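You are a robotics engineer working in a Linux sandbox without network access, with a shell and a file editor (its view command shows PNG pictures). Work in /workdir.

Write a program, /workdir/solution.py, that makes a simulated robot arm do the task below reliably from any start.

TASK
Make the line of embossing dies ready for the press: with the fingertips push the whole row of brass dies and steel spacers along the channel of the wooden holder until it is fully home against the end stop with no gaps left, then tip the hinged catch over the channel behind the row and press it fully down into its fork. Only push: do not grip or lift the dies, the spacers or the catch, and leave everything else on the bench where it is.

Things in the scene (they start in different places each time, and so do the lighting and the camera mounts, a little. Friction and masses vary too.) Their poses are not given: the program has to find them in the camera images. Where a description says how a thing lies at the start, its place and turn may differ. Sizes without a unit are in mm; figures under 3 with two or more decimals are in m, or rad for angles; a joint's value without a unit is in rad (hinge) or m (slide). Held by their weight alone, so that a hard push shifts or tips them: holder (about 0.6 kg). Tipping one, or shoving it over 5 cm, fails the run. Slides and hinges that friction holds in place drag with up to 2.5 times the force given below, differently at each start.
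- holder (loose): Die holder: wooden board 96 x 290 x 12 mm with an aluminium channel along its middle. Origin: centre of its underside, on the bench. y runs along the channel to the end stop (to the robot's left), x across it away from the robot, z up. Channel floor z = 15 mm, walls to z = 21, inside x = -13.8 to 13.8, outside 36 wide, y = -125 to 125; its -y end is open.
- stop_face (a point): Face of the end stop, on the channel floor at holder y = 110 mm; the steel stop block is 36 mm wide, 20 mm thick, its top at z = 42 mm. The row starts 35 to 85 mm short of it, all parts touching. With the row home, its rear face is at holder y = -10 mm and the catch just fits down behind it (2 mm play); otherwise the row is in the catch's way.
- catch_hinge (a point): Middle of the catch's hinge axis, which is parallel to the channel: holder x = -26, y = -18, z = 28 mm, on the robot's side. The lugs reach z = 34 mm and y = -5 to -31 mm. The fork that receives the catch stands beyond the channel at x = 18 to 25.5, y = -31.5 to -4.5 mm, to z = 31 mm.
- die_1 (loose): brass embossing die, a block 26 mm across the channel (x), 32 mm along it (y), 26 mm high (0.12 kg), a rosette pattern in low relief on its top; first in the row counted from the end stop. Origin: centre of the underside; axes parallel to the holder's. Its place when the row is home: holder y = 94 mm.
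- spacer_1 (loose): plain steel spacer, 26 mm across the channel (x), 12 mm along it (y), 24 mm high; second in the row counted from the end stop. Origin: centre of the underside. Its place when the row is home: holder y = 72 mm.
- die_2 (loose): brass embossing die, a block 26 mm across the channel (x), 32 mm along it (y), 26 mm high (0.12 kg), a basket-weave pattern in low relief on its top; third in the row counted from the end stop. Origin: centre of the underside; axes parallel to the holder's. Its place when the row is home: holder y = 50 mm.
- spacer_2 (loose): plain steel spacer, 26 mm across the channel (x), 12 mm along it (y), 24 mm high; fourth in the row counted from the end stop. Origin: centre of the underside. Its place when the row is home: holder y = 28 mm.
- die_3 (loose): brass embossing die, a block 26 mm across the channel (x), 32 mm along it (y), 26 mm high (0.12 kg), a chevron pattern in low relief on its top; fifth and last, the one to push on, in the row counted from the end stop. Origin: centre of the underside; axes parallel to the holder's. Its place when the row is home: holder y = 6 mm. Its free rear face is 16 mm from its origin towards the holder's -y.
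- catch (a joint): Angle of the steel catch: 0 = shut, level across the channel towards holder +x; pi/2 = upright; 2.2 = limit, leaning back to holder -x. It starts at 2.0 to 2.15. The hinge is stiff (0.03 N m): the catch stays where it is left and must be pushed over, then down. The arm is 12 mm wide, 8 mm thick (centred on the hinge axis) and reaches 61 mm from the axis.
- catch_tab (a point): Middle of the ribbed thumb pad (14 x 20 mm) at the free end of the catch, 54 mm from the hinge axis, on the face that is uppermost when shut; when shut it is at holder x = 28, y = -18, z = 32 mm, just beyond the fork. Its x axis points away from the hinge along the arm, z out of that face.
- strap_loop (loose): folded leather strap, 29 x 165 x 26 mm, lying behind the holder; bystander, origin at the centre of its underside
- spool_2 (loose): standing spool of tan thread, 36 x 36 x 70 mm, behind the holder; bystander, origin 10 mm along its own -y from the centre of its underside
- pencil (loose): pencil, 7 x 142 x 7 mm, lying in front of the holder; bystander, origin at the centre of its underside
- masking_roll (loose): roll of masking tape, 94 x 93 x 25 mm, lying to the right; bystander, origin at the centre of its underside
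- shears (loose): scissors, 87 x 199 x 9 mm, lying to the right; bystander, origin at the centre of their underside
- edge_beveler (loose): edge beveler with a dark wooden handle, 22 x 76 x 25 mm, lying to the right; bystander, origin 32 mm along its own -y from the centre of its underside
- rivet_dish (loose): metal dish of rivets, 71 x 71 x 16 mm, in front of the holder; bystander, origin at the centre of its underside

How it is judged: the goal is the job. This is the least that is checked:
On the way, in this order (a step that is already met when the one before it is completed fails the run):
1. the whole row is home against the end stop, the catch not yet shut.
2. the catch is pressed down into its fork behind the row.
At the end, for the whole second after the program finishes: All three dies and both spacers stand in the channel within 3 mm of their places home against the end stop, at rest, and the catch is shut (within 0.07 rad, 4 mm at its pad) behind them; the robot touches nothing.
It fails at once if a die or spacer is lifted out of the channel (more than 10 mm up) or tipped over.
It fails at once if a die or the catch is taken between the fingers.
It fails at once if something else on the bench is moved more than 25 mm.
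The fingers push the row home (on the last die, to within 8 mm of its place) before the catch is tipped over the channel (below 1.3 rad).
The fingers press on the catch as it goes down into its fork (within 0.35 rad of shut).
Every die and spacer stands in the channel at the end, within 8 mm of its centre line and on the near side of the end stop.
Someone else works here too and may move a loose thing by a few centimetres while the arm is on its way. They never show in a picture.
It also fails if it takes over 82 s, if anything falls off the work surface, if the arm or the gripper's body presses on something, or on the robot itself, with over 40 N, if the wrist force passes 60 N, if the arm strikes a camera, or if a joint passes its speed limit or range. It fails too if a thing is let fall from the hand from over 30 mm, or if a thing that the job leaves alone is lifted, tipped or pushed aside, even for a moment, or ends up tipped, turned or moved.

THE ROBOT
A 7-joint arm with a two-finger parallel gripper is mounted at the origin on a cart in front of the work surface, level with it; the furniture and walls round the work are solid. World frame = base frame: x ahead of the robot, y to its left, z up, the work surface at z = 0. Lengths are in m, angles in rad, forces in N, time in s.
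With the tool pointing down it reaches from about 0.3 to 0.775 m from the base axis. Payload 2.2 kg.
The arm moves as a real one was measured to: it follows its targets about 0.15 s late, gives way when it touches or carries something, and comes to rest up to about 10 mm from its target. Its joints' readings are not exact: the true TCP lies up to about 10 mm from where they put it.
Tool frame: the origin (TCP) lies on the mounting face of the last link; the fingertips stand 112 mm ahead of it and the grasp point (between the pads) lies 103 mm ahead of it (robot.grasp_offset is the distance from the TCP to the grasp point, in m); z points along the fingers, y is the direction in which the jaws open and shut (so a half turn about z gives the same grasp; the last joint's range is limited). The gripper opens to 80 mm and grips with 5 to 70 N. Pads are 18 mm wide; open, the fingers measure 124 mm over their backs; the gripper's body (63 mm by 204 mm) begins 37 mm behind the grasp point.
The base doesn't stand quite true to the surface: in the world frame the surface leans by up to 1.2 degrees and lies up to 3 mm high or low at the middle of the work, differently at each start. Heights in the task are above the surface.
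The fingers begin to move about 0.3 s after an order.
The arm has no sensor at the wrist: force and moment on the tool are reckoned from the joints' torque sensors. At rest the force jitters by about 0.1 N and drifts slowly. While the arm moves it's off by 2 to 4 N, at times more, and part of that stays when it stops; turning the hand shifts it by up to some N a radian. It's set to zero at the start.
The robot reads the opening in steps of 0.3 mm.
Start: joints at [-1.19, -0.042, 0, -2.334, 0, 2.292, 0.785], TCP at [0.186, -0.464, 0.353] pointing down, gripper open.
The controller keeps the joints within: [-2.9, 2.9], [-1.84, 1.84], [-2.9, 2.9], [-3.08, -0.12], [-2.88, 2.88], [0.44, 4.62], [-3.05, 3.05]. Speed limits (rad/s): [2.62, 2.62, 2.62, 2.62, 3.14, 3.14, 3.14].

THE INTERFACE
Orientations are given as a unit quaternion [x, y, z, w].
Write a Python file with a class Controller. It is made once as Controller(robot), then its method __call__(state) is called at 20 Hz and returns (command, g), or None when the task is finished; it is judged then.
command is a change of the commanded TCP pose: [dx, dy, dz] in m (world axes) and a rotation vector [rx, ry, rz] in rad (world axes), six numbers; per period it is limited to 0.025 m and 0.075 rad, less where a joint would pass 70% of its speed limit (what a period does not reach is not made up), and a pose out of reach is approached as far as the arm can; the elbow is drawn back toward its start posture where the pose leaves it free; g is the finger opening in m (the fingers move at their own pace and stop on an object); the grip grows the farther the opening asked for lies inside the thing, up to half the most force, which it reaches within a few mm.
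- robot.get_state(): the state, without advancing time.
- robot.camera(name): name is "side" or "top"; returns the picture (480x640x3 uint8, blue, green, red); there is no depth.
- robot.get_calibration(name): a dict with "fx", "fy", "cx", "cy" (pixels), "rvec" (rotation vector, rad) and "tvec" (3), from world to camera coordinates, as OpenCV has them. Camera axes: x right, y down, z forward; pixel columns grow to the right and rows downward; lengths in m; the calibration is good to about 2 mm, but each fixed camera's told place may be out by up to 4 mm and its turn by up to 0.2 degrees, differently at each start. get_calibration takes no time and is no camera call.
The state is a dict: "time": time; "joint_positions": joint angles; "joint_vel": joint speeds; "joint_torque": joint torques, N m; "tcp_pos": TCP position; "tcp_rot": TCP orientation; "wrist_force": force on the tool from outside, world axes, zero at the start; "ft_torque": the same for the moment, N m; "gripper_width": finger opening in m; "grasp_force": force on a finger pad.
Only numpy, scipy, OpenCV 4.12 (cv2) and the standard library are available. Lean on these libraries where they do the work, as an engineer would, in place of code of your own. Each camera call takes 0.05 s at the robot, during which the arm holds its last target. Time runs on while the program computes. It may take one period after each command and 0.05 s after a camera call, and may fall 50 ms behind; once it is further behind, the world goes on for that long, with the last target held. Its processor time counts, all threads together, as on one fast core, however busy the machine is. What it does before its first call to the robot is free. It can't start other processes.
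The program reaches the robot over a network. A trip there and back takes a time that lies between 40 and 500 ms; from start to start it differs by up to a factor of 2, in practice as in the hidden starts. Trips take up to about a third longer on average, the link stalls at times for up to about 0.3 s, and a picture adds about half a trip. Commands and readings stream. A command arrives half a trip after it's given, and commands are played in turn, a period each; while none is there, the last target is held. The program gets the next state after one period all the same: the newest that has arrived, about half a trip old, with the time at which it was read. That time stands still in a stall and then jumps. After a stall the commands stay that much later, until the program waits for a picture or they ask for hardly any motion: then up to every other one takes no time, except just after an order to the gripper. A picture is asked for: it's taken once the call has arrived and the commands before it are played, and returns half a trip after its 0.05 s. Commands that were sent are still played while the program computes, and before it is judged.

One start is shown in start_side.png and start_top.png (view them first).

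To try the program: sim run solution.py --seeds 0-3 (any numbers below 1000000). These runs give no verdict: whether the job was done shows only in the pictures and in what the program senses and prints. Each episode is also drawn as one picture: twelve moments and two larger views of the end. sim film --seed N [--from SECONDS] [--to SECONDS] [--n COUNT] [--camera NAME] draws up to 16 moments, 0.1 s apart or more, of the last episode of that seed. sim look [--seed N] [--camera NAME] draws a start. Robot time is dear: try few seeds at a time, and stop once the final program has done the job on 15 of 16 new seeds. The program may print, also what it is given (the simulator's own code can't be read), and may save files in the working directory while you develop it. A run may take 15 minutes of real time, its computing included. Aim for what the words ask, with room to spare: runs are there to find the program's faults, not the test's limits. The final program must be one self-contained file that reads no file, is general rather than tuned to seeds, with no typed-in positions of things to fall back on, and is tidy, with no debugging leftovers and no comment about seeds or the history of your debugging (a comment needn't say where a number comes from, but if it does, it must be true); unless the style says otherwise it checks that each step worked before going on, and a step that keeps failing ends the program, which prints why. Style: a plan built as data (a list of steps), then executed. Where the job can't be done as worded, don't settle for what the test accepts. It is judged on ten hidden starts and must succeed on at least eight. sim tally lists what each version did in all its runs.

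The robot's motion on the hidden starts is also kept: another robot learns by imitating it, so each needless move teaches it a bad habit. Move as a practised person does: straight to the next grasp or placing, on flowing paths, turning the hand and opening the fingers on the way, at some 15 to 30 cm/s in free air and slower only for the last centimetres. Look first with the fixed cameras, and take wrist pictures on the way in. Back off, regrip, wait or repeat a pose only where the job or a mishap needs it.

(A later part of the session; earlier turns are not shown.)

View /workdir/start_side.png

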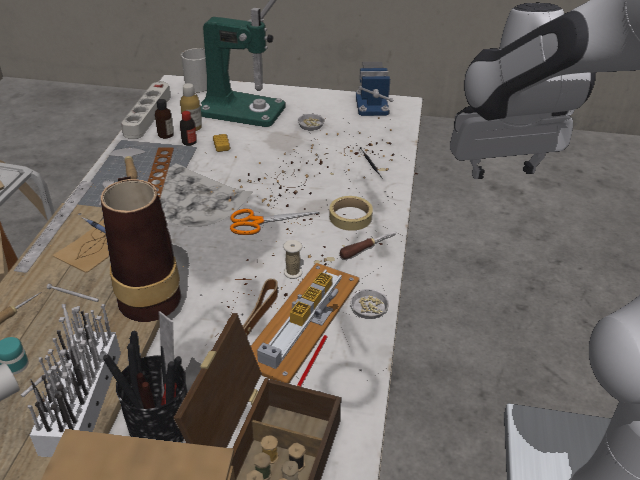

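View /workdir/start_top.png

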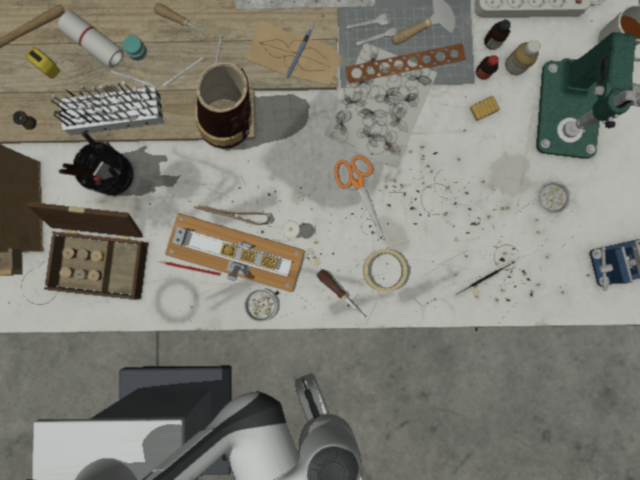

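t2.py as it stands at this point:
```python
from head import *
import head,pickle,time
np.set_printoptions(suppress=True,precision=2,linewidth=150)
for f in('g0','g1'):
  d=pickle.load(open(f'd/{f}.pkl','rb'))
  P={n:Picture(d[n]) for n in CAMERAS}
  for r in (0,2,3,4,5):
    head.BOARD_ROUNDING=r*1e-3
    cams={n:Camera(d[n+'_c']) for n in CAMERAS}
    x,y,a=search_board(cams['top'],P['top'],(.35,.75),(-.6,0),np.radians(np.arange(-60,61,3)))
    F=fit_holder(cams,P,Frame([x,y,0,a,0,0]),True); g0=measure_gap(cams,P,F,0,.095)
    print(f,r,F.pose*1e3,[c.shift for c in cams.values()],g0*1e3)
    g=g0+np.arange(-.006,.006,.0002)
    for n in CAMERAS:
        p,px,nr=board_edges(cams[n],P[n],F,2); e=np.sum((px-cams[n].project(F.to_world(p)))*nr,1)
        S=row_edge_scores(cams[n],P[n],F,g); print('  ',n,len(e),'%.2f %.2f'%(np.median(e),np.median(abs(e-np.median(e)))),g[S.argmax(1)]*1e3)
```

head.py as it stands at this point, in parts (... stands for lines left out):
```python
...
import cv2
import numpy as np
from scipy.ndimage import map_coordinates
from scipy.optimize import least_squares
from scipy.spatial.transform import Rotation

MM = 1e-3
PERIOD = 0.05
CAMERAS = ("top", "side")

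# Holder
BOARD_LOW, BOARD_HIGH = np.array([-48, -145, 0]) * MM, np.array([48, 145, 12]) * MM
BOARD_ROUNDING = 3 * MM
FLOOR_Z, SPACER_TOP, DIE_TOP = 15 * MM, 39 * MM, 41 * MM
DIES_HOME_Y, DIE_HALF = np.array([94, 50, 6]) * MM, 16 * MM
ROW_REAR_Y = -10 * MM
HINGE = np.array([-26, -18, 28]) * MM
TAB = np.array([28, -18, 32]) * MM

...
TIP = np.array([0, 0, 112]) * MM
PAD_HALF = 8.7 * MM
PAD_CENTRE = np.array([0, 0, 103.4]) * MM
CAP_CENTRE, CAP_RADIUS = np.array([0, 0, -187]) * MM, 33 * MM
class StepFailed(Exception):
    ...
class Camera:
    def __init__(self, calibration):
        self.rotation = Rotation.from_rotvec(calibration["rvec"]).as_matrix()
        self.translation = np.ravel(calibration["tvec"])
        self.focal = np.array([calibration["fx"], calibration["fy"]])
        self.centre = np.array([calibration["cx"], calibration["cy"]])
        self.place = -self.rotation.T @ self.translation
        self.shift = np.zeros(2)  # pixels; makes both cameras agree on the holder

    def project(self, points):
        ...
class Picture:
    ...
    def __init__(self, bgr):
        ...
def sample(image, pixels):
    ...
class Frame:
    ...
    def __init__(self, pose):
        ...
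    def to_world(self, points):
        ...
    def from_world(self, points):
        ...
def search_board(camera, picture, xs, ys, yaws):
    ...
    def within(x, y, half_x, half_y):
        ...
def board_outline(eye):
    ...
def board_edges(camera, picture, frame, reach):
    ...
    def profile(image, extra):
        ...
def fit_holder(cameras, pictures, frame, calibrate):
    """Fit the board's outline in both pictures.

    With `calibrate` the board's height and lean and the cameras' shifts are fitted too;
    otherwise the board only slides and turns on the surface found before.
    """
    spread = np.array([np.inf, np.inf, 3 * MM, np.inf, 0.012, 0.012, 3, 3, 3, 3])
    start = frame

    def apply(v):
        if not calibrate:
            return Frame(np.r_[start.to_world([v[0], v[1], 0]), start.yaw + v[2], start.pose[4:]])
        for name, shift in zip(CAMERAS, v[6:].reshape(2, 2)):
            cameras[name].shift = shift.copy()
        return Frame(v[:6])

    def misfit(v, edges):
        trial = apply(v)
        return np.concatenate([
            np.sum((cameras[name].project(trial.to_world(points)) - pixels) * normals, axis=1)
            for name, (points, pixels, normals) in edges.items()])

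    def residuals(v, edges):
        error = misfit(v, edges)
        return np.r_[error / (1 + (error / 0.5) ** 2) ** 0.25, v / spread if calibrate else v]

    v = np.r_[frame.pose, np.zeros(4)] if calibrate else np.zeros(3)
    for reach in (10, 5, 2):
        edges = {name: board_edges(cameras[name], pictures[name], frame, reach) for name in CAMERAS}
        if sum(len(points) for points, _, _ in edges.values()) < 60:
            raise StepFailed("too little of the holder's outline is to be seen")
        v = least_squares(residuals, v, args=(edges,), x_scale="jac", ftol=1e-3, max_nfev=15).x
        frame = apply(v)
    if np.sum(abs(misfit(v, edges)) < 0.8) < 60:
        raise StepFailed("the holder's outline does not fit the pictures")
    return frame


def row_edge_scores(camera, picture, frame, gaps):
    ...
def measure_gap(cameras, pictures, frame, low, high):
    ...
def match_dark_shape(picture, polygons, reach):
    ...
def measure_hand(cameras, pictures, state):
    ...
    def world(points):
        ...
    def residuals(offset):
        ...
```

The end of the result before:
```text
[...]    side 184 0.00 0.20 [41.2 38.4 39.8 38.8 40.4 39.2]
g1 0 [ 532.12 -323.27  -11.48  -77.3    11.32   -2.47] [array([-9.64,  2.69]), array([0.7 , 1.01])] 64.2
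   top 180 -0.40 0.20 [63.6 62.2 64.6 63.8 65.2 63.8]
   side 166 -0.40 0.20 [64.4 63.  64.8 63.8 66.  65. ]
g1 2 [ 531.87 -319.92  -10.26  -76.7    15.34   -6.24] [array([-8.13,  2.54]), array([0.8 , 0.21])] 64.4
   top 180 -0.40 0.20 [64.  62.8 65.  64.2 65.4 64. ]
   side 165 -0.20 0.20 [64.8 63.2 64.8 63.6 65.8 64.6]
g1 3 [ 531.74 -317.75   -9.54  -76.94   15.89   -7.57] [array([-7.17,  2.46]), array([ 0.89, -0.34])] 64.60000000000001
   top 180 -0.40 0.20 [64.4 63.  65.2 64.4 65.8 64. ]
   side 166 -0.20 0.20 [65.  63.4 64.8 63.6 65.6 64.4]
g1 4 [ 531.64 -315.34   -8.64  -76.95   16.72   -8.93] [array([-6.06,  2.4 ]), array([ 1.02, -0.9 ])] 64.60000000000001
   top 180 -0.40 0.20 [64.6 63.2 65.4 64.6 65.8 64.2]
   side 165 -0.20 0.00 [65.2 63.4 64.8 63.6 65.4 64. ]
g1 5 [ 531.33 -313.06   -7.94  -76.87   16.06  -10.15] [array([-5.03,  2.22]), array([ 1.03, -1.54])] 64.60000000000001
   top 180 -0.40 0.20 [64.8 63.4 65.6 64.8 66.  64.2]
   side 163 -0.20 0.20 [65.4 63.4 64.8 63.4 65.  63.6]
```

```bash
cd /workdir; python3 - <<'E'
s=open('head.py').read()
s=s.replace("BOARD_ROUNDING = 3 * MM","BOARD_ROUNDING = 4 * MM")
s=s.replace("0.012, 3, 3, 3, 3]","0.012, 2, 2, 0.5, 2, 2, 0.5]")
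s=s.replace('''        for name, shift in zip(CAMERAS, v[6:].reshape(2, 2)):
            cameras[name].shift = shift.copy()
''','''        for name, (du, dv, bias) in zip(CAMERAS, v[6:].reshape(2, 3)):
            cameras[name].shift, cameras[name].edge_bias = np.array([du, dv]), bias
''').replace("np.zeros(4)] if","np.zeros(6)] if").replace('''* normals, axis=1)
            for name''','''* normals, axis=1)
            + cameras[name].edge_bias for name''').replace('''agree on the holder
''','''agree on the holder
        self.edge_bias = 0.0  # pixels by which blur moves the board's outline outwards
''')
open('head.py','w').write(s)
E
python3 t2.py | grep -A2 -E 'g. (2|4)'
cat > exp.py <<'E'

import pickle, os
from scipy.signal.windows import hann
def trajectory(start, legs, blend=0.4):
    pts=np.array([start]+[l[0] for l in legs]); T=np.r_[0,np.cumsum([max(np.linalg.norm(b[:3]-a[:3])/l[1],abs(b[3]-a[3])/1.0,1e-3) for a,b,l in zip(pts,pts[1:],legs)])]
    w=hann(int(blend/PERIOD)+3)[1:-1]; w/=w.sum(); n=len(w)
    t=np.arange(-n+2,np.ceil(T[-1]/PERIOD)+n)*PERIOD
    return np.stack([np.convolve(np.interp(t,T,c),w,'valid') for c in pts.T],1)
class Controller:
    def __init__(s,r): s.r=r; s.g=s.run(); s.log=[]; s.shots=[]; s.tag='start'; s.off=np.zeros(3)
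    def __call__(s,st):
        s.st=st
        c=next(s.g,None)
        if c is not None: s.log.append((st,s.c.copy(),s.tag))
        return c
    def shot(s):
        d={n:s.r.camera(n) for n in('top','side')}; d['st']=s.r.get_state(); d['tag']=s.tag; s.shots.append(d); return {n:Picture(d[n]) for n in CAMERAS},d['st']
    def w(s,p,yaw=None): return np.r_[s.F.to_world(np.array(p)*MM)-s.off, s.F.yaw if yaw is None else yaw]
    def go(s,legs,wait=0):
        for q in trajectory(s.c,legs):
            R=Rotation.from_euler('xz',[np.pi,q[3]]); p=q[:3]-R.apply(TIP)
            c=np.r_[p-s.p,(R*s.R.inv()).as_rotvec()]; s.p,s.R,s.c=p,R,q
            yield c,0.
        for k in range(wait): yield np.zeros(6),0.
    def tip(s,st): return s.F.from_world(st['tcp_pos']+Rotation.from_quat(st['tcp_rot']).apply(TIP)+s.off)*1e3
    def run(s):
        np.set_printoptions(suppress=True,precision=1)
        s.p=s.st['tcp_pos'].copy(); s.R=Rotation.from_quat(s.st['tcp_rot']); x=s.R.apply([1,0,0]); s.c=np.r_[s.p+s.R.apply(TIP),np.arctan2(x[1],x[0])]
        cal={n:s.r.get_calibration(n) for n in CAMERAS}; cams={n:Camera(cal[n]) for n in CAMERAS}
        try:
            P,st=s.shot()
            x,y,a=search_board(cams['top'],P['top'],(.35,.75),(-.6,0),np.radians(np.arange(-60,61,3)))
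            s.F=fit_holder(cams,P,Frame([x,y,0,a,0,0]),True); print(s.F.pose*1e3,[c.shift for c in cams.values()])
            s.tag='look'; yield from s.go([(s.w((-45,-125,80),-.9),.25)],4)
            P,st=s.shot()
            x,y,a=search_board(cams['top'],P['top'],(x-.06,x+.06),(y-.06,y+.06),a+np.radians(np.arange(-21,22,3)))
            s.F=fit_holder(cams,P,Frame([x,y,s.F.pose[2],a,*s.F.pose[4:]]),False); g=measure_gap(cams,P,s.F,0,.095)*1e3; s.off=measure_hand(cams,P,st)
            print(s.F.pose*1e3,g,s.off*1e3)
            s.tag='push'; yield from s.go([(s.w((0,-g-48,55)),.15),(s.w((0,-g-42,30)),.1),(s.w((0,-25-10,30)),.07)],6)
            P,st=s.shot(); g=measure_gap(cams,P,s.F,-.008,.03)*1e3; t=s.tip(st); print('mid',g,t,'reach',-10-g-t[1])
            s.tag='creep'; e=-35+g+5; yield from s.go([(s.w((0,e,30)),.015)],10)
            P,st=s.shot(); g=measure_gap(cams,P,s.F,-.008,.03)*1e3; t=s.tip(st); print('end',g,t,'reach',-10-g-t[1])
            s.tag='over'; yield from s.go([(s.w((0,e-6,45)),.1),(s.w((-15,-28,100)),.2),(s.w((-75,-21,102)),.2),(s.w((-88,-21,66)),.15)],4)
            P,st=s.shot(); s.F=fit_holder(cams,P,s.F,False); g=measure_gap(cams,P,s.F,-.008,.03)*1e3; print(s.F.pose*1e3,g,s.tip(st))
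            if g>2: raise StepFailed('gap')
            s.tag='sweep'; yield from s.go([(s.w((x,-21,z)),v) for x,z,v in((-39,72,.1),(-20,74,.1),(-4,71,.1),(11,63,.1),(25,50,.08),(30,38,.06),(30,24,.02))],12)
            P,st=s.shot(); print(s.tip(st),st['wrist_force'])
            s.tag='up'; yield from s.go([(s.w((30,-21,115)),.2)],4)
            s.shot()
        except StepFailed as e: print(e)
        i=0
        while os.path.exists(f'/workdir/d/e{i}.pkl'): i+=1
        print('dump',i)
        pickle.dump(dict(cal=cal,shots=s.shots,log=s.log,F=s.F.pose,off=s.off),open(f'/workdir/d/e{i}.pkl','wb'))
E
cat head.py exp.py > run_exp.py; sim run run_exp.py --seeds 1-2
```

```text
g0 2 [ 512.48 -394.99   -0.53 -495.07    5.22    4.58] [array([ 0.12, -1.38]), array([0.87, 1.34])] 39.6
   top 174 -0.60 0.20 [40.6 39.  40.4 39.4 40.8 40.8]
   side 184 -0.80 0.20 [41.  38.  39.4 38.4 39.8 38.8]
--
g0 4 [ 512.34 -394.51   -0.07 -495.23    3.51    4.58] [array([ 0.33, -1.48]), array([0.82, 1.34])] 39.6
   top 174 -0.60 0.20 [40.6 39.  40.4 39.4 41.  41. ]
   side 184 -0.40 0.20 [41.  38.  39.6 38.4 39.8 38.6]
--
g1 2 [ 528.15 -306.73   -0.61  -75.09    6.76   -2.31] [array([-1.67,  0.8 ]), array([-0.01, -1.41])] 63.80000000000001
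   top 180 -0.60 0.20 [64.6 63.  65.2 64.2 65.4 63.4]
   side 166 -0.80 0.20 [64.8 62.4 63.8 62.4 64.2 62.8]
--
g1 4 [ 528.49 -305.75   -0.14  -75.58    6.93   -5.91] [array([-1.28,  0.93]), array([ 0.2 , -1.54])] 64.0
   top 180 -0.60 0.20 [65.  63.4 65.6 64.6 65.8 63.8]
   side 165 -0.60 0.20 [65.2 62.6 64.  62.4 64.2 62.6]
seed 1: ran (20.92 s, 0.24 s of it while the program computed)
  peaks (forces smoothed over 0.04 s; joint_speed as a share of its limit): {'wrist_N': 9.93, 'joint_speed': 0.27}
  printed:
    [ 528.5 -305.7   -0.1  -75.6    6.9   -5.9] [array([-1.3,  0.9]), array([ 0.2, -1.5])]
    [ 528.5 -305.8   -0.1  -75.7    6.9   -5.9] 63.80000000000001 [-2.8  1.6 -8.6]
    mid 5.999999999999976 [  1.5 -36.   26.1] reach 20.043861352188213
    end -0.6000000000000129 [  1.6 -28.9  26.2] reach 19.547553945040583
    [ 528.5 -305.5   -0.1  -75.5    6.9   -5.9] -1.3877787807814457e-14 [-89.9 -18.7  67.5]
    [ 29.1 -21.5  37.4] [-0.5  3.3 10.3]
    dump 0
seed 2: ran (18.94 s, 0.17 s of it while the program computed)
  peaks (forces smoothed over 0.04 s; joint_speed as a share of its limit): {'wrist_N': 7.92, 'joint_speed': 0.26}
  printed:
    [ 551.8 -294.4    0.4 -460.5    1.3   11.9] [array([1.1, 0.3]), array([-0.7,  1.7])]
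    [ 551.9 -294.     0.4 -461.6    1.3   11.9] 49.4 [  1.8   2.8 -11. ]
    mid 6.599999999999974 [ -1.3 -35.8  28.1] reach 19.202540215407886
    end -0.20000000000001353 [ -0.8 -28.4  27.9] reach 18.573065984636827
    [ 552.  -293.9    0.4 -461.5    1.3   11.9] -1.3877787807814457e-14 [-91.2 -21.3  67.4]
    [ 27.2 -21.3  28.7] [-2.7  2.6  7.4]
    dump 1
seed 1 drawn, picture: /workdir/pics/film_5_1.png
seed 2 drawn, picture: /workdir/pics/film_5_2.png
2 run
```

View /workdir/pics/film_5_1.png

```bash
cd /workdir; cat > lg.py <<'E'
import sys,pickle
from head import *
np.set_printoptions(suppress=True,precision=1,linewidth=170)
d=pickle.load(open(sys.argv[1],'rb')); F=Frame(d['F'])
for st,c,tag in d['log'][::2]:
    if tag in sys.argv[2:]:
        R=Rotation.from_quat(st['tcp_rot']); t=F.from_world(st['tcp_pos']+R.apply(TIP)+d['off'])*1e3
        e=(R*Rotation.from_euler('xz',[np.pi,F.yaw]).inv()).as_rotvec()@F.rotation
        print(tag,'%.2f'%st['time'],F.from_world(c[:3]+d['off'])*1e3,t,st['wrist_force']@F.rotation,np.degrees(e))
E
python3 lg.py d/e0.pkl push creep sweep;python3 lg.py d/e1.pkl push creep sweep
cat > sh.py <<'E'
import sys,pickle
from head import *
rows=[]
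for f in sys.argv[1:]:
  d=pickle.load(open(f,'rb')); F=Frame(d['F'])
  for n in CAMERAS:
    u,v=Camera(d['cal'][n]).project(F.to_world([0,-.01,.04])).astype(int)
    rows.append(np.hstack([cv2.resize(s[n][v-65:v+65,u-65:u+65],None,fx=3,fy=3,interpolation=cv2.INTER_CUBIC) for s in [d['shots'][i] for i in (1,3,4,5,6)]]))
cv2.imwrite('z.png',np.vstack(rows))
E
python3 sh.py d/e0.pkl d/e1.pkl
```

View /workdir/z.png

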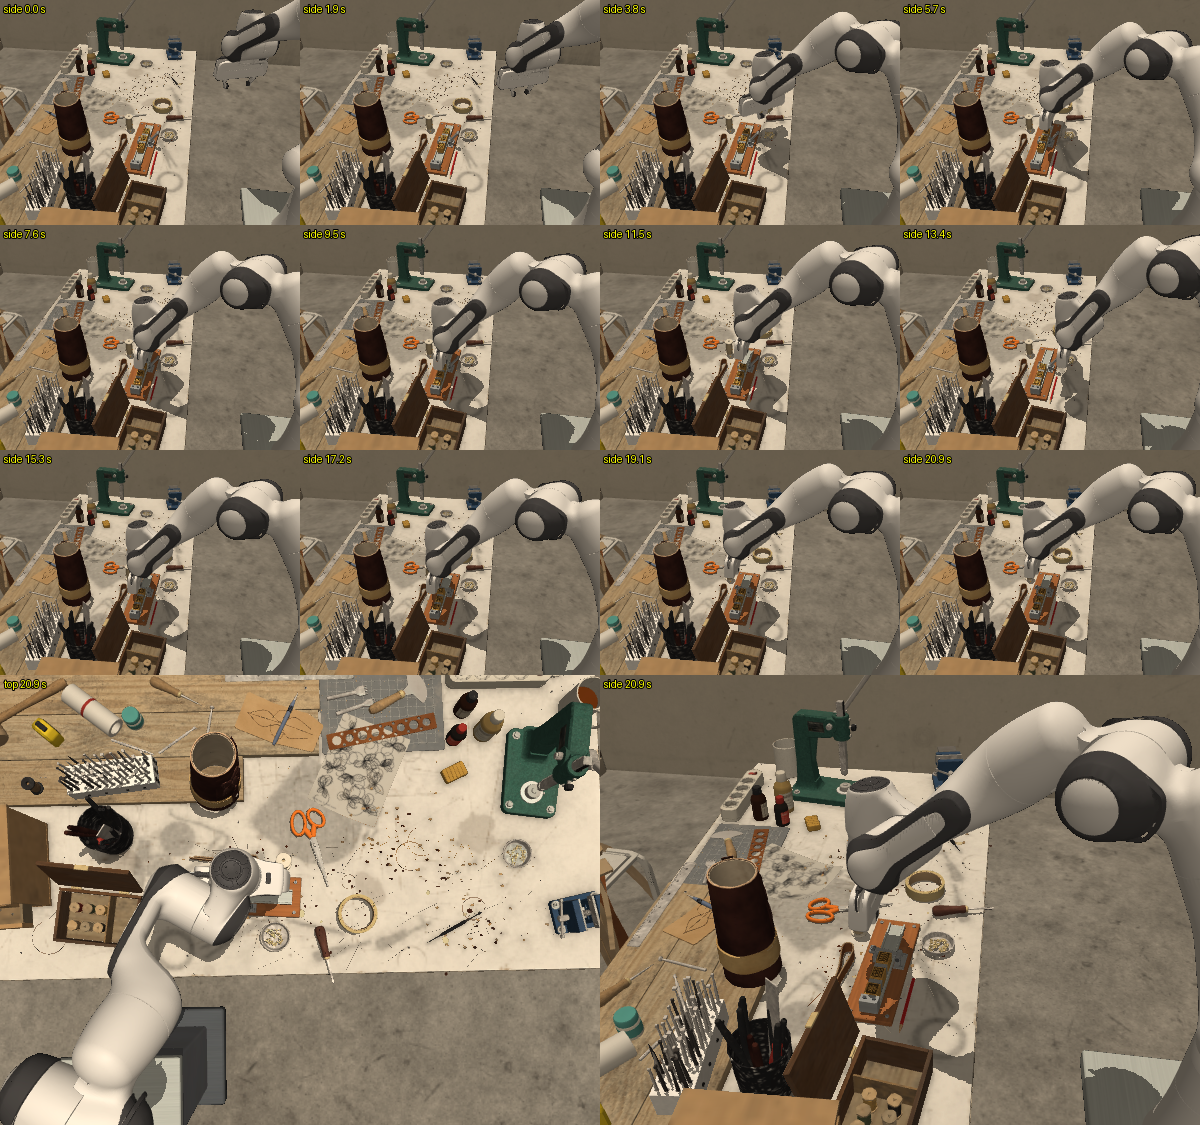

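```text
push 3.97 [ -47.5 -123.7   71.3] [ -49.5 -120.3   72. ] [ 1.   3.5 -0.8] [  1.2   0.1 -47.3]
push 4.03 [ -45.7 -123.3   70.6] [ -49.5 -120.3   72. ] [ 0.9  3.3 -0.9] [  1.2   0.1 -47.3]
push 4.13 [ -41.7 -122.3   69.3] [ -49.5 -120.3   72. ] [ 0.9  3.4 -1.1] [  1.2   0.1 -47.3]
push 4.33 [ -36.3 -121.    67.4] [ -49.5 -120.3   72. ] [ 0.7  3.5 -1.1] [  1.2   0.1 -47.3]
push 4.43 [ -30.5 -119.5   65.4] [ -49.5 -120.3   71.9] [ 0.6  3.3 -1.2] [  1.2   0.1 -47.3]
push 4.52 [ -24.7 -118.1   63.4] [ -49.1 -119.9   72. ] [ 0.5  2.5 -1.4] [  1.2   0.1 -47.2]
push 4.61 [ -18.9 -116.7   61.4] [ -47.7 -118.9   72.4] [-0.6  1.6  0.6] [  1.2   0.1 -45.9]
push 4.72 [ -13.1 -115.3   59.5] [ -44.3 -117.6   72.5] [-0.5  2.  -0.6] [  1.   -0.1 -42.5]
push 4.83 [  -7.4 -113.8   57.2] [ -39.7 -116.2   71.3] [0.3 2.1 1.4] [  0.7  -0.2 -38. ]
push 4.93 [  -3.  -112.2   53.4] [ -33.1 -114.2   68.8] [-0.3  1.7 -0.1] [  0.6  -0.4 -32.3]
push 5.03 [  -0.7 -110.2   46.8] [ -26.7 -112.5   66.2] [0.5 2.7 1.6] [  0.4  -0.6 -26.7]
push 5.13 [  -0.1 -107.5   38.8] [ -20.2 -111.2   63.8] [1.3 3.2 1.3] [  0.2  -0.8 -21. ]
push 5.22 [  -0.1 -103.4   32.8] [ -15.1 -110.1   62. ] [1.  4.2 0.6] [  0.   -0.9 -16.3]
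push 5.33 [ -0.1 -97.6  30.4] [  -9.1 -108.6   59.5] [0.5 4.3 1.1] [ -0.1  -1.  -10.5]
push 5.39 [ -0.1 -90.8  30. ] [  -6.4 -107.8   57.6] [1.1 3.1 1.5] [-0.1 -1.  -7.6]
push 5.49 [ -0.  -83.8  30. ] [  -4.1 -106.5   52.6] [1.1 3.6 1.3] [-0.  -0.8 -4.3]
push 5.62 [ -0.  -76.8  30. ] [  -4.4 -104.6   43.8] [-0.4  3.2  1.3] [ 0.4 -0.4 -2.2]
push 5.72 [ -0.  -69.8  30. ] [  -5.2 -102.    37.7] [0.9 3.  1.4] [ 0.7 -0.1 -1.6]
push 5.83 [ -0.  -62.8  30. ] [ -4.3 -96.8  32.8] [1.  2.9 0.2] [ 1.   0.2 -1.1]
push 5.93 [ -0.  -55.8  30. ] [ -1.8 -91.3  31.3] [-0.9  3.   1.2] [ 1.1  0.4 -0.6]
push 6.01 [ -0.  -48.8  30. ] [ -0.5 -87.6  30.5] [-1.1  1.2  1.3] [ 1.1  0.5 -0.3]
push 6.13 [ -0.  -42.3  30. ] [  1.3 -80.7  28.1] [-0.3  1.8  1.1] [1.  0.6 0.4]
push 6.23 [ -0.  -37.6  30. ] [  2.3 -74.7  26.6] [-0.6  1.9  2. ] [0.9 0.7 0.8]
push 6.31 [ -0.  -35.6  30. ] [  2.6 -70.   26.3] [-1.1  1.6  1.4] [0.8 0.8 1. ]
push 6.40 [ -0.  -35.3  30. ] [  2.6 -63.6  26.4] [-1.   1.6  1.7] [0.8 0.8 1.1]
push 6.51 [ -0.  -35.3  30. ] [  2.7 -55.6  26.4] [2.  1.1 1.2] [0.8 0.9 1.2]
push 6.62 [ -0.  -35.3  30. ] [  2.7 -47.3  26.4] [1.7 1.9 1.9] [0.7 0.9 1.2]
push 6.73 [ -0.  -35.3  30. ] [  2.7 -40.8  26.4] [1.1 2.2 0.7] [0.7 0.9 1.2]
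creep 7.83 [ -0.  -35.2  30. ] [  1.4 -36.3  26.1] [1.9 3.  0.6] [0.6 0.9 0.5]
creep 7.91 [ -0.  -34.7  30. ] [  1.4 -36.3  26.1] [2.  2.9 0.5] [0.6 0.9 0.5]
creep 8.03 [ -0.  -33.7  30. ] [  1.4 -36.3  26.1] [2.  2.8 0.6] [0.6 0.9 0.5]
creep 8.12 [ -0.  -32.3  30. ] [  1.4 -36.3  26.1] [2.1 2.9 0.6] [0.6 0.9 0.5]
creep 8.20 [ -0.  -30.8  30. ] [  1.4 -36.3  26.1] [2.  3.  0.6] [0.6 0.9 0.5]
creep 8.30 [ -0.  -29.3  30. ] [  1.4 -36.3  26.1] [1.8 2.6 0.8] [0.6 0.9 0.4]
creep 8.43 [ -0.  -27.8  30. ] [  1.4 -36.2  26.1] [1.4 2.  0.6] [0.6 0.9 0.3]
creep 8.47 [ -0.  -26.3  30. ] [  1.4 -36.1  26.1] [1.5 1.9 0.7] [0.5 0.9 0.3]
creep 8.61 [ -0.  -25.1  30. ] [  1.5 -35.2  26.1] [0.9 2.1 0.9] [0.5 0.9 0.2]
creep 8.71 [ -0.  -24.5  30. ] [  1.7 -33.6  26.1] [0.9 1.6 0.9] [0.5 0.9 0.3]
creep 8.81 [ -0.  -24.3  30. ] [  1.7 -31.9  26.1] [0.7 2.5 1. ] [0.5 0.9 0.3]
creep 8.91 [ -0.  -24.3  30. ] [  1.7 -30.3  26.1] [0.3 1.7 1.1] [0.5 0.9 0.3]
creep 9.00 [ -0.  -24.3  30. ] [  1.7 -29.3  26.1] [ 0.6  1.3 -0.1] [0.4 0.9 0.3]
creep 9.12 [ -0.  -24.3  30. ] [  1.7 -29.3  26.2] [0.8 0.2 0.1] [0.3 0.8 0.3]
creep 9.21 [ -0.  -24.3  30. ] [  1.7 -29.2  26.2] [ 1.1 -0.2  0.3] [0.3 0.8 0.2]
creep 9.33 [ -0.  -24.3  30. ] [  1.7 -29.2  26.2] [1.1 0.2 0.1] [0.2 0.8 0.1]
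sweep 13.17 [-87.5 -21.3  66.1] [-89.9 -18.7  67.5] [0.8 4.1 2. ] [ 0.1  1.2 -0.3]
sweep 13.28 [-84.4 -21.2  66.4] [-89.9 -18.7  67.5] [0.7 4.  2. ] [ 0.1  1.2 -0.3]
sweep 13.38 [-77.6 -21.2  67.3] [-89.9 -18.7  67.5] [0.8 4.1 2. ] [ 0.1  1.2 -0.3]
sweep 13.47 [-68.2 -21.2  68.4] [-89.9 -18.7  67.5] [0.8 4.1 2. ] [ 0.1  1.2 -0.3]
sweep 13.57 [-58.3 -21.1  69.6] [-89.9 -18.7  67.6] [0.9 4.  1.9] [ 0.1  1.2 -0.4]
sweep 13.66 [-48.3 -21.1  70.8] [-89.8 -18.7  67.6] [0.9 4.1 1.9] [ 0.1  1.2 -0.4]
sweep 13.74 [-38.4 -21.   72. ] [-89.5 -18.9  67.8] [0.6 4.5 1.4] [ 0.   1.1 -0.4]
sweep 13.86 [-28.5 -21.   72.9] [-86.8 -20.   69.5] [-0.6  5.2 -0.9] [-0.1  0.9 -0.3]
sweep 13.97 [-18.6 -21.   72.8] [-77.8 -20.9  72.9] [-0.1  4.5  0.5] [-0.5  0.2  0. ]
sweep 14.07 [ -8.9 -21.   71.3] [-67.7 -20.6  74.8] [-0.7  4.1  0.3] [-0.7 -0.4  0.5]
sweep 14.17 [  0.3 -21.   68.1] [-58.6 -20.8  76.7] [-2.5  5.   3.7] [-0.9 -0.7  0.8]
sweep 14.27 [  8.6 -21.   63.6] [-49.4 -21.3  79.2] [-2.4  4.4  2.7] [-1.  -0.8  1. ]
sweep 14.30 [ 15.5 -21.   58.5] [-46.1 -21.3  79.7] [-2.3  3.3  0.7] [-1.  -0.9  1. ]
sweep 14.38 [ 21.1 -21.   53.1] [-37.3 -20.9  80. ] [-2.1  3.5  0.3] [-1.  -1.   1.1]
sweep 14.56 [ 25.3 -21.   47.6] [-19.3 -20.3  77.5] [-0.2  5.1  1.6] [-1.  -1.   1.1]
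sweep 14.66 [ 28.  -21.   42.5] [ -9.7 -20.2  75.1] [-0.7  4.3  1.1] [-1.  -1.   1.1]
sweep 14.78 [ 29.4 -21.   38.4] [  0.2 -20.1  70.3] [-0.2  4.1  1.2] [-0.9 -1.   1.1]
sweep 14.88 [ 29.9 -21.   35.6] [  7.7 -20.   64.8] [0.  5.2 1.3] [-0.9 -1.   1.1]
sweep 14.96 [ 30.  -21.   33.5] [ 12.9 -20.   59.6] [-0.2  3.8  1.8] [-0.8 -0.9  1.1]
sweep 15.07 [ 30.  -21.   31.5] [ 18.1 -20.   52.6] [0.2 3.7 1.1] [-0.7 -0.8  1.1]
sweep 15.16 [ 30.  -21.   29.5] [ 21.1 -20.   47. ] [-0.6  3.9  1.2] [-0.6 -0.7  1.1]
sweep 15.26 [ 30.  -21.   27.5] [ 23.2 -20.1  41.9] [ 0.9  4.9 -0.5] [-0.5 -0.6  1.1]
sweep 15.34 [ 30.  -21.   25.7] [ 24.4 -20.3  38.9] [-0.   4.5  2.9] [-0.5 -0.5  1.1]
sweep 15.40 [ 30.  -21.   24.5] [ 25.7 -20.9  38.8] [0.5 4.9 2.1] [-0.5 -0.6  1.1]
sweep 15.50 [ 30.  -21.   24.1] [ 26.3 -21.1  38.5] [0.1 4.  5.2] [-0.5 -0.6  1. ]
sweep 15.62 [ 30. -21.  24.] [ 26.4 -21.1  38.4] [-0.4  3.8  5.8] [-0.5 -0.6  1. ]
sweep 15.74 [ 30. -21.  24.] [ 26.5 -21.1  38.2] [-0.8  4.1  7.7] [-0.5 -0.6  1. ]
sweep 15.81 [ 30. -21.  24.] [ 26.7 -21.2  38. ] [-0.5  4.3  8.3] [-0.5 -0.7  1. ]
sweep 15.91 [ 30. -21.  24.] [ 27.2 -21.4  37.9] [-1.1  4.7  9.1] [-0.5 -0.7  0.9]
sweep 16.01 [ 30. -21.  24.] [ 27.7 -21.5  37.7] [-1.   3.9 10.2] [-0.5 -0.7  0.9]
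sweep 16.17 [ 30. -21.  24.] [ 28.4 -21.5  37.6] [-0.6  3.4 10.3] [-0.5 -0.8  0.9]
sweep 16.27 [ 30. -21.  24.] [ 28.6 -21.5  37.5] [-0.9  3.6 10.2] [-0.5 -0.8  0.9]
push 2.64 [ -44.4 -122.3   68.9] [ -58.6 -119.4   76.4] [ 1.5 -0.3 -0.4] [  1.1   0.5 -25.4]
push 3.58 [ -42.8 -121.4   68.4] [ -48.4 -119.8   69.8] [ 1.5 -0.1 -0.3] [  0.9   0.3 -25.2]
push 3.67 [ -37.8 -118.6   66.9] [ -48.4 -119.8   69.8] [ 1.6  0.  -0.1] [  0.9   0.3 -25.2]
push 3.77 [ -29.2 -113.8   64.2] [ -48.4 -119.8   69.8] [ 1.4 -0.  -0.1] [  0.9   0.3 -25.2]
push 3.88 [ -19.2 -108.2   61. ] [ -48.4 -119.8   69.7] [ 1.5 -0.1  0. ] [  0.9   0.3 -25.2]
push 3.98 [  -9.8 -102.8   57.3] [ -47.8 -119.1   70. ] [ 1.  -0.5 -0.3] [  0.8   0.3 -25.1]
push 4.08 [ -3.3 -98.3  51.8] [ -45.1 -116.6   70.8] [ 0.1 -0.9  0.6] [  0.8   0.1 -23.6]
push 4.17 [ -0.5 -95.   44. ] [ -39.5 -113.    70.6] [-1.5 -1.8  0.9] [  0.7  -0.2 -20.6]
push 4.29 [ -0.1 -91.7  36.2] [ -28.6 -106.1   67.9] [-0.8 -0.2  0.2] [  0.5  -0.6 -15.1]
push 4.36 [ -0.1 -87.   31.5] [ -21.8 -101.8   65.2] [-0.   0.1  1.2] [  0.5  -0.8 -11.7]
push 4.42 [ -0.1 -80.6  30.1] [-16.2 -98.4  62.2] [-0.5  0.5  1.4] [ 0.5 -0.9 -8.9]
push 4.58 [ -0.1 -73.7  30. ] [ -7.2 -92.8  50.5] [-0.1  1.   2.5] [ 0.6 -0.7 -3.6]
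push 4.67 [ -0.1 -66.7  30. ] [ -6.4 -89.9  41.5] [ 0.8 -0.9  1. ] [ 0.8 -0.2 -2.2]
push 4.73 [ -0.1 -59.7  30. ] [ -6.5 -87.7  36.8] [1.1 0.4 0.6] [ 0.9  0.1 -1.8]
push 4.73 [ -0.1 -52.7  30. ] [ -6.5 -87.7  36.8] [1.1 0.4 0.6] [ 0.9  0.1 -1.8]
push 4.99 [ -0.1 -45.7  30. ] [ -4.8 -73.   30.7] [-1.8 -1.6  0.6] [ 1.   0.5 -0.4]
push 5.07 [ -0.1 -39.8  30. ] [ -4.3 -69.6  30.5] [-0.9 -1.6  0.3] [0.8 0.5 0. ]
push 5.17 [ -0.1 -36.3  30. ] [ -4.  -66.9  30.2] [-0.5 -2.7  1.1] [0.7 0.6 0.3]
push 5.25 [ -0.1 -35.2  30. ] [ -3.6 -63.8  30.1] [-1.9 -3.6  1. ] [0.7 0.6 0.6]
push 5.38 [ -0.1 -35.1  30. ] [ -2.6 -55.   29.9] [-2.8 -3.   0.2] [0.5 0.6 0.9]
push 5.48 [ -0.1 -35.1  30. ] [ -1.7 -47.1  29.6] [-1.8 -2.4  0.6] [0.4 0.7 1. ]
push 5.59 [ -0.1 -35.1  30. ] [ -1.1 -40.   29.3] [-1.7 -1.6  0.3] [0.3 0.7 1.1]
push 5.68 [ -0.1 -35.1  30. ] [ -0.9 -36.6  29. ] [-0.3 -2.   1.4] [0.1 0.8 1.2]
creep 6.69 [ -0.1 -35.   30. ] [ -1.4 -35.9  28.1] [ 0.8 -1.   1.5] [0.  0.9 0.5]
creep 6.78 [ -0.1 -34.5  30. ] [ -1.4 -35.9  28.1] [ 0.9 -1.1  1.4] [0.  0.9 0.5]
creep 6.88 [ -0.1 -33.5  30. ] [ -1.4 -35.9  28.1] [ 0.9 -0.9  1.4] [0.  0.9 0.5]
creep 7.00 [ -0.1 -32.1  30. ] [ -1.4 -35.9  28.1] [ 0.9 -1.   1.6] [0.  0.9 0.5]
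creep 7.09 [ -0.1 -30.6  30. ] [ -1.4 -35.9  28. ] [ 0.8 -1.5  1.9] [0.1 0.9 0.4]
creep 7.21 [ -0.1 -29.1  30. ] [ -1.4 -35.8  28. ] [-0.  -1.9  2.9] [0.  0.9 0.3]
creep 7.29 [ -0.1 -27.6  30. ] [ -1.4 -35.6  28. ] [-0.5 -2.6  3. ] [-0.   0.9  0.3]
creep 7.35 [ -0.1 -26.1  30. ] [ -1.3 -35.3  28. ] [-1.1 -2.1  2.6] [-0.   0.9  0.3]
creep 7.50 [ -0.1 -24.8  30. ] [ -1.2 -33.5  28. ] [-2.6 -2.4  2.5] [-0.1  0.9  0.3]
creep 7.58 [ -0.1 -23.9  30. ] [ -1.1 -32.3  28. ] [-2.6 -2.9  2.7] [-0.1  0.9  0.3]
creep 7.67 [ -0.1 -23.5  30. ] [ -1.  -31.   27.9] [-1.9 -3.2  1.6] [-0.1  0.9  0.4]
creep 7.80 [ -0.1 -23.5  30. ] [ -0.9 -29.2  27.8] [-2.7 -2.7  1.3] [-0.1  1.   0.4]
creep 7.89 [ -0.1 -23.5  30. ] [ -0.8 -28.5  27.9] [-1.3 -4.   0.9] [-0.1  1.   0.4]
creep 8.01 [ -0.1 -23.5  30. ] [ -0.8 -28.5  27.9] [-1.3 -4.3  1.4] [-0.2  1.   0.4]
creep 8.10 [ -0.1 -23.5  30. ] [ -0.8 -28.5  27.9] [-1.6 -4.3  1.9] [-0.2  1.   0.3]
creep 8.21 [ -0.1 -23.5  30. ] [ -0.8 -28.5  27.9] [-1.9 -4.1  1.7] [-0.3  1.   0.3]
creep 8.30 [ -0.1 -23.5  30. ] [ -0.8 -28.5  27.9] [-2.3 -4.1  1.9] [-0.3  1.   0.2]
sweep 10.79 [-88.  -21.1  66. ] [-90.2 -21.1  70.6] [ 0.1 -0.2 -0. ] [-0.2  1.6 -0.4]
sweep 11.65 [-86.4 -21.1  66.2] [-91.2 -21.3  67.4] [ 1.  -1.2  0.5] [-0.3  1.1 -0.4]
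sweep 11.81 [-81.5 -21.1  66.8] [-91.2 -21.3  67.4] [ 1.2 -1.1  0.3] [-0.3  1.1 -0.4]
sweep 11.90 [-73.1 -21.1  67.8] [-91.2 -21.3  67.4] [ 1.1 -1.1  0.4] [-0.3  1.1 -0.4]
sweep 11.97 [-63.2 -21.   69. ] [-91.2 -21.3  67.4] [ 1.3 -1.   0.4] [-0.3  1.1 -0.4]
sweep 12.08 [-53.3 -21.   70.2] [-91.  -21.3  67.4] [ 1.4 -1.2  0.1] [-0.3  1.1 -0.4]
sweep 12.22 [-43.4 -21.   71.4] [-88.8 -21.2  68.8] [ 0.1 -0.5 -0.4] [-0.3  0.8 -0.4]
sweep 12.29 [-33.4 -21.   72.5] [-84.2 -21.1  71. ] [-0.3  0.3 -0.5] [-0.3  0.4 -0.4]
sweep 12.38 [-23.5 -21.   73. ] [-75.5 -21.   73.8] [-1.7 -0.2  0.4] [-0.3 -0.3 -0.4]
sweep 12.52 [-13.7 -21.   72.3] [-61.3 -21.   75.6] [-2.1  0.5  1.9] [-0.4 -1.2 -0.3]
sweep 12.62 [ -4.2 -21.   69.9] [-52.2 -21.4  78.1] [-4.6 -0.4  3.3] [-0.4 -1.1 -0.3]
sweep 12.72 [  4.6 -21.   66. ] [-42.3 -21.3  80.8] [-1.4 -0.1  2.4] [-0.4 -1.2 -0.3]
sweep 12.82 [ 12.2 -21.   61.1] [-33.1 -21.3  81. ] [-2.7 -0.6  1.8] [-0.4 -1.3 -0.2]
sweep 12.91 [ 18.5 -21.   55.8] [-24.1 -21.2  79.3] [-1.4 -0.7  1.1] [-0.3 -1.3 -0.2]
sweep 13.02 [ 23.4 -21.   50.3] [-13.5 -21.2  76.5] [-1.8  0.5  0.8] [-0.3 -1.3 -0.2]
sweep 13.12 [ 26.8 -21.   44.9] [ -4.6 -21.2  73.2] [-1.5 -0.7  1.9] [-0.3 -1.3 -0.2]
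sweep 13.21 [ 28.8 -21.   40.3] [  2.7 -21.1  68.9] [-1.6 -0.1  1.7] [-0.3 -1.3 -0.1]
sweep 13.32 [ 29.8 -21.   36.8] [ 10.8 -21.1  62.2] [-0.3  0.1  1.9] [-0.2 -1.2 -0.1]
sweep 13.42 [ 30.  -21.   34.5] [ 15.9 -21.   56.4] [-0.5 -1.2  1.4] [-0.2 -1.1 -0.1]
sweep 13.51 [ 30.  -21.   32.5] [ 19.8 -21.   50.5] [-1.9  0.   1.8] [-0.2 -1.  -0.1]
sweep 13.62 [ 30.  -21.   30.5] [ 22.8 -21.   44.3] [-0.2  1.7  0.4] [-0.2 -0.9 -0.1]
sweep 13.70 [ 30.  -21.   28.5] [ 24.1 -21.   40.5] [0.1 0.9 0.4] [-0.1 -0.8 -0.1]
sweep 13.81 [ 30.  -21.   26.5] [ 25.2 -21.   37.4] [-0.5  0.6  5.3] [-0.1 -0.7 -0.1]
sweep 13.89 [ 30. -21.  25.] [ 26.5 -21.2  37.6] [0.9 0.5 0.5] [-0.2 -0.8 -0.1]
sweep 14.01 [ 30.  -21.   24.2] [ 26.7 -21.3  36.2] [-0.8  0.3  3.5] [-0.2 -0.7 -0.1]
sweep 14.11 [ 30. -21.  24.] [ 26.8 -21.3  35.5] [1.3 0.5 3.7] [-0.1 -0.7 -0.2]
sweep 14.22 [ 30. -21.  24.] [ 27.2 -21.3  34.2] [0.8 1.1 1.8] [-0.1 -0.7 -0.2]
sweep 14.32 [ 30. -21.  24.] [ 27.1 -21.3  31.8] [1.4 1.3 1.7] [-0.1 -0.5 -0.2]
sweep 14.38 [ 30. -21.  24.] [ 27.  -21.3  30.5] [2.3 0.1 2.4] [-0.1 -0.4 -0.2]
sweep 14.45 [ 30. -21.  24.] [ 27.1 -21.2  28.9] [1.3 0.5 3.5] [-0.1 -0.4 -0.2]
sweep 14.62 [ 30. -21.  24.] [ 27.2 -21.3  28.8] [-3.2  1.1  6.7] [-0.1 -0.4 -0.2]
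sweep 14.72 [ 30. -21.  24.] [ 27.2 -21.3  28.8] [-3.   1.2  6.6] [-0.1 -0.4 -0.2]
```

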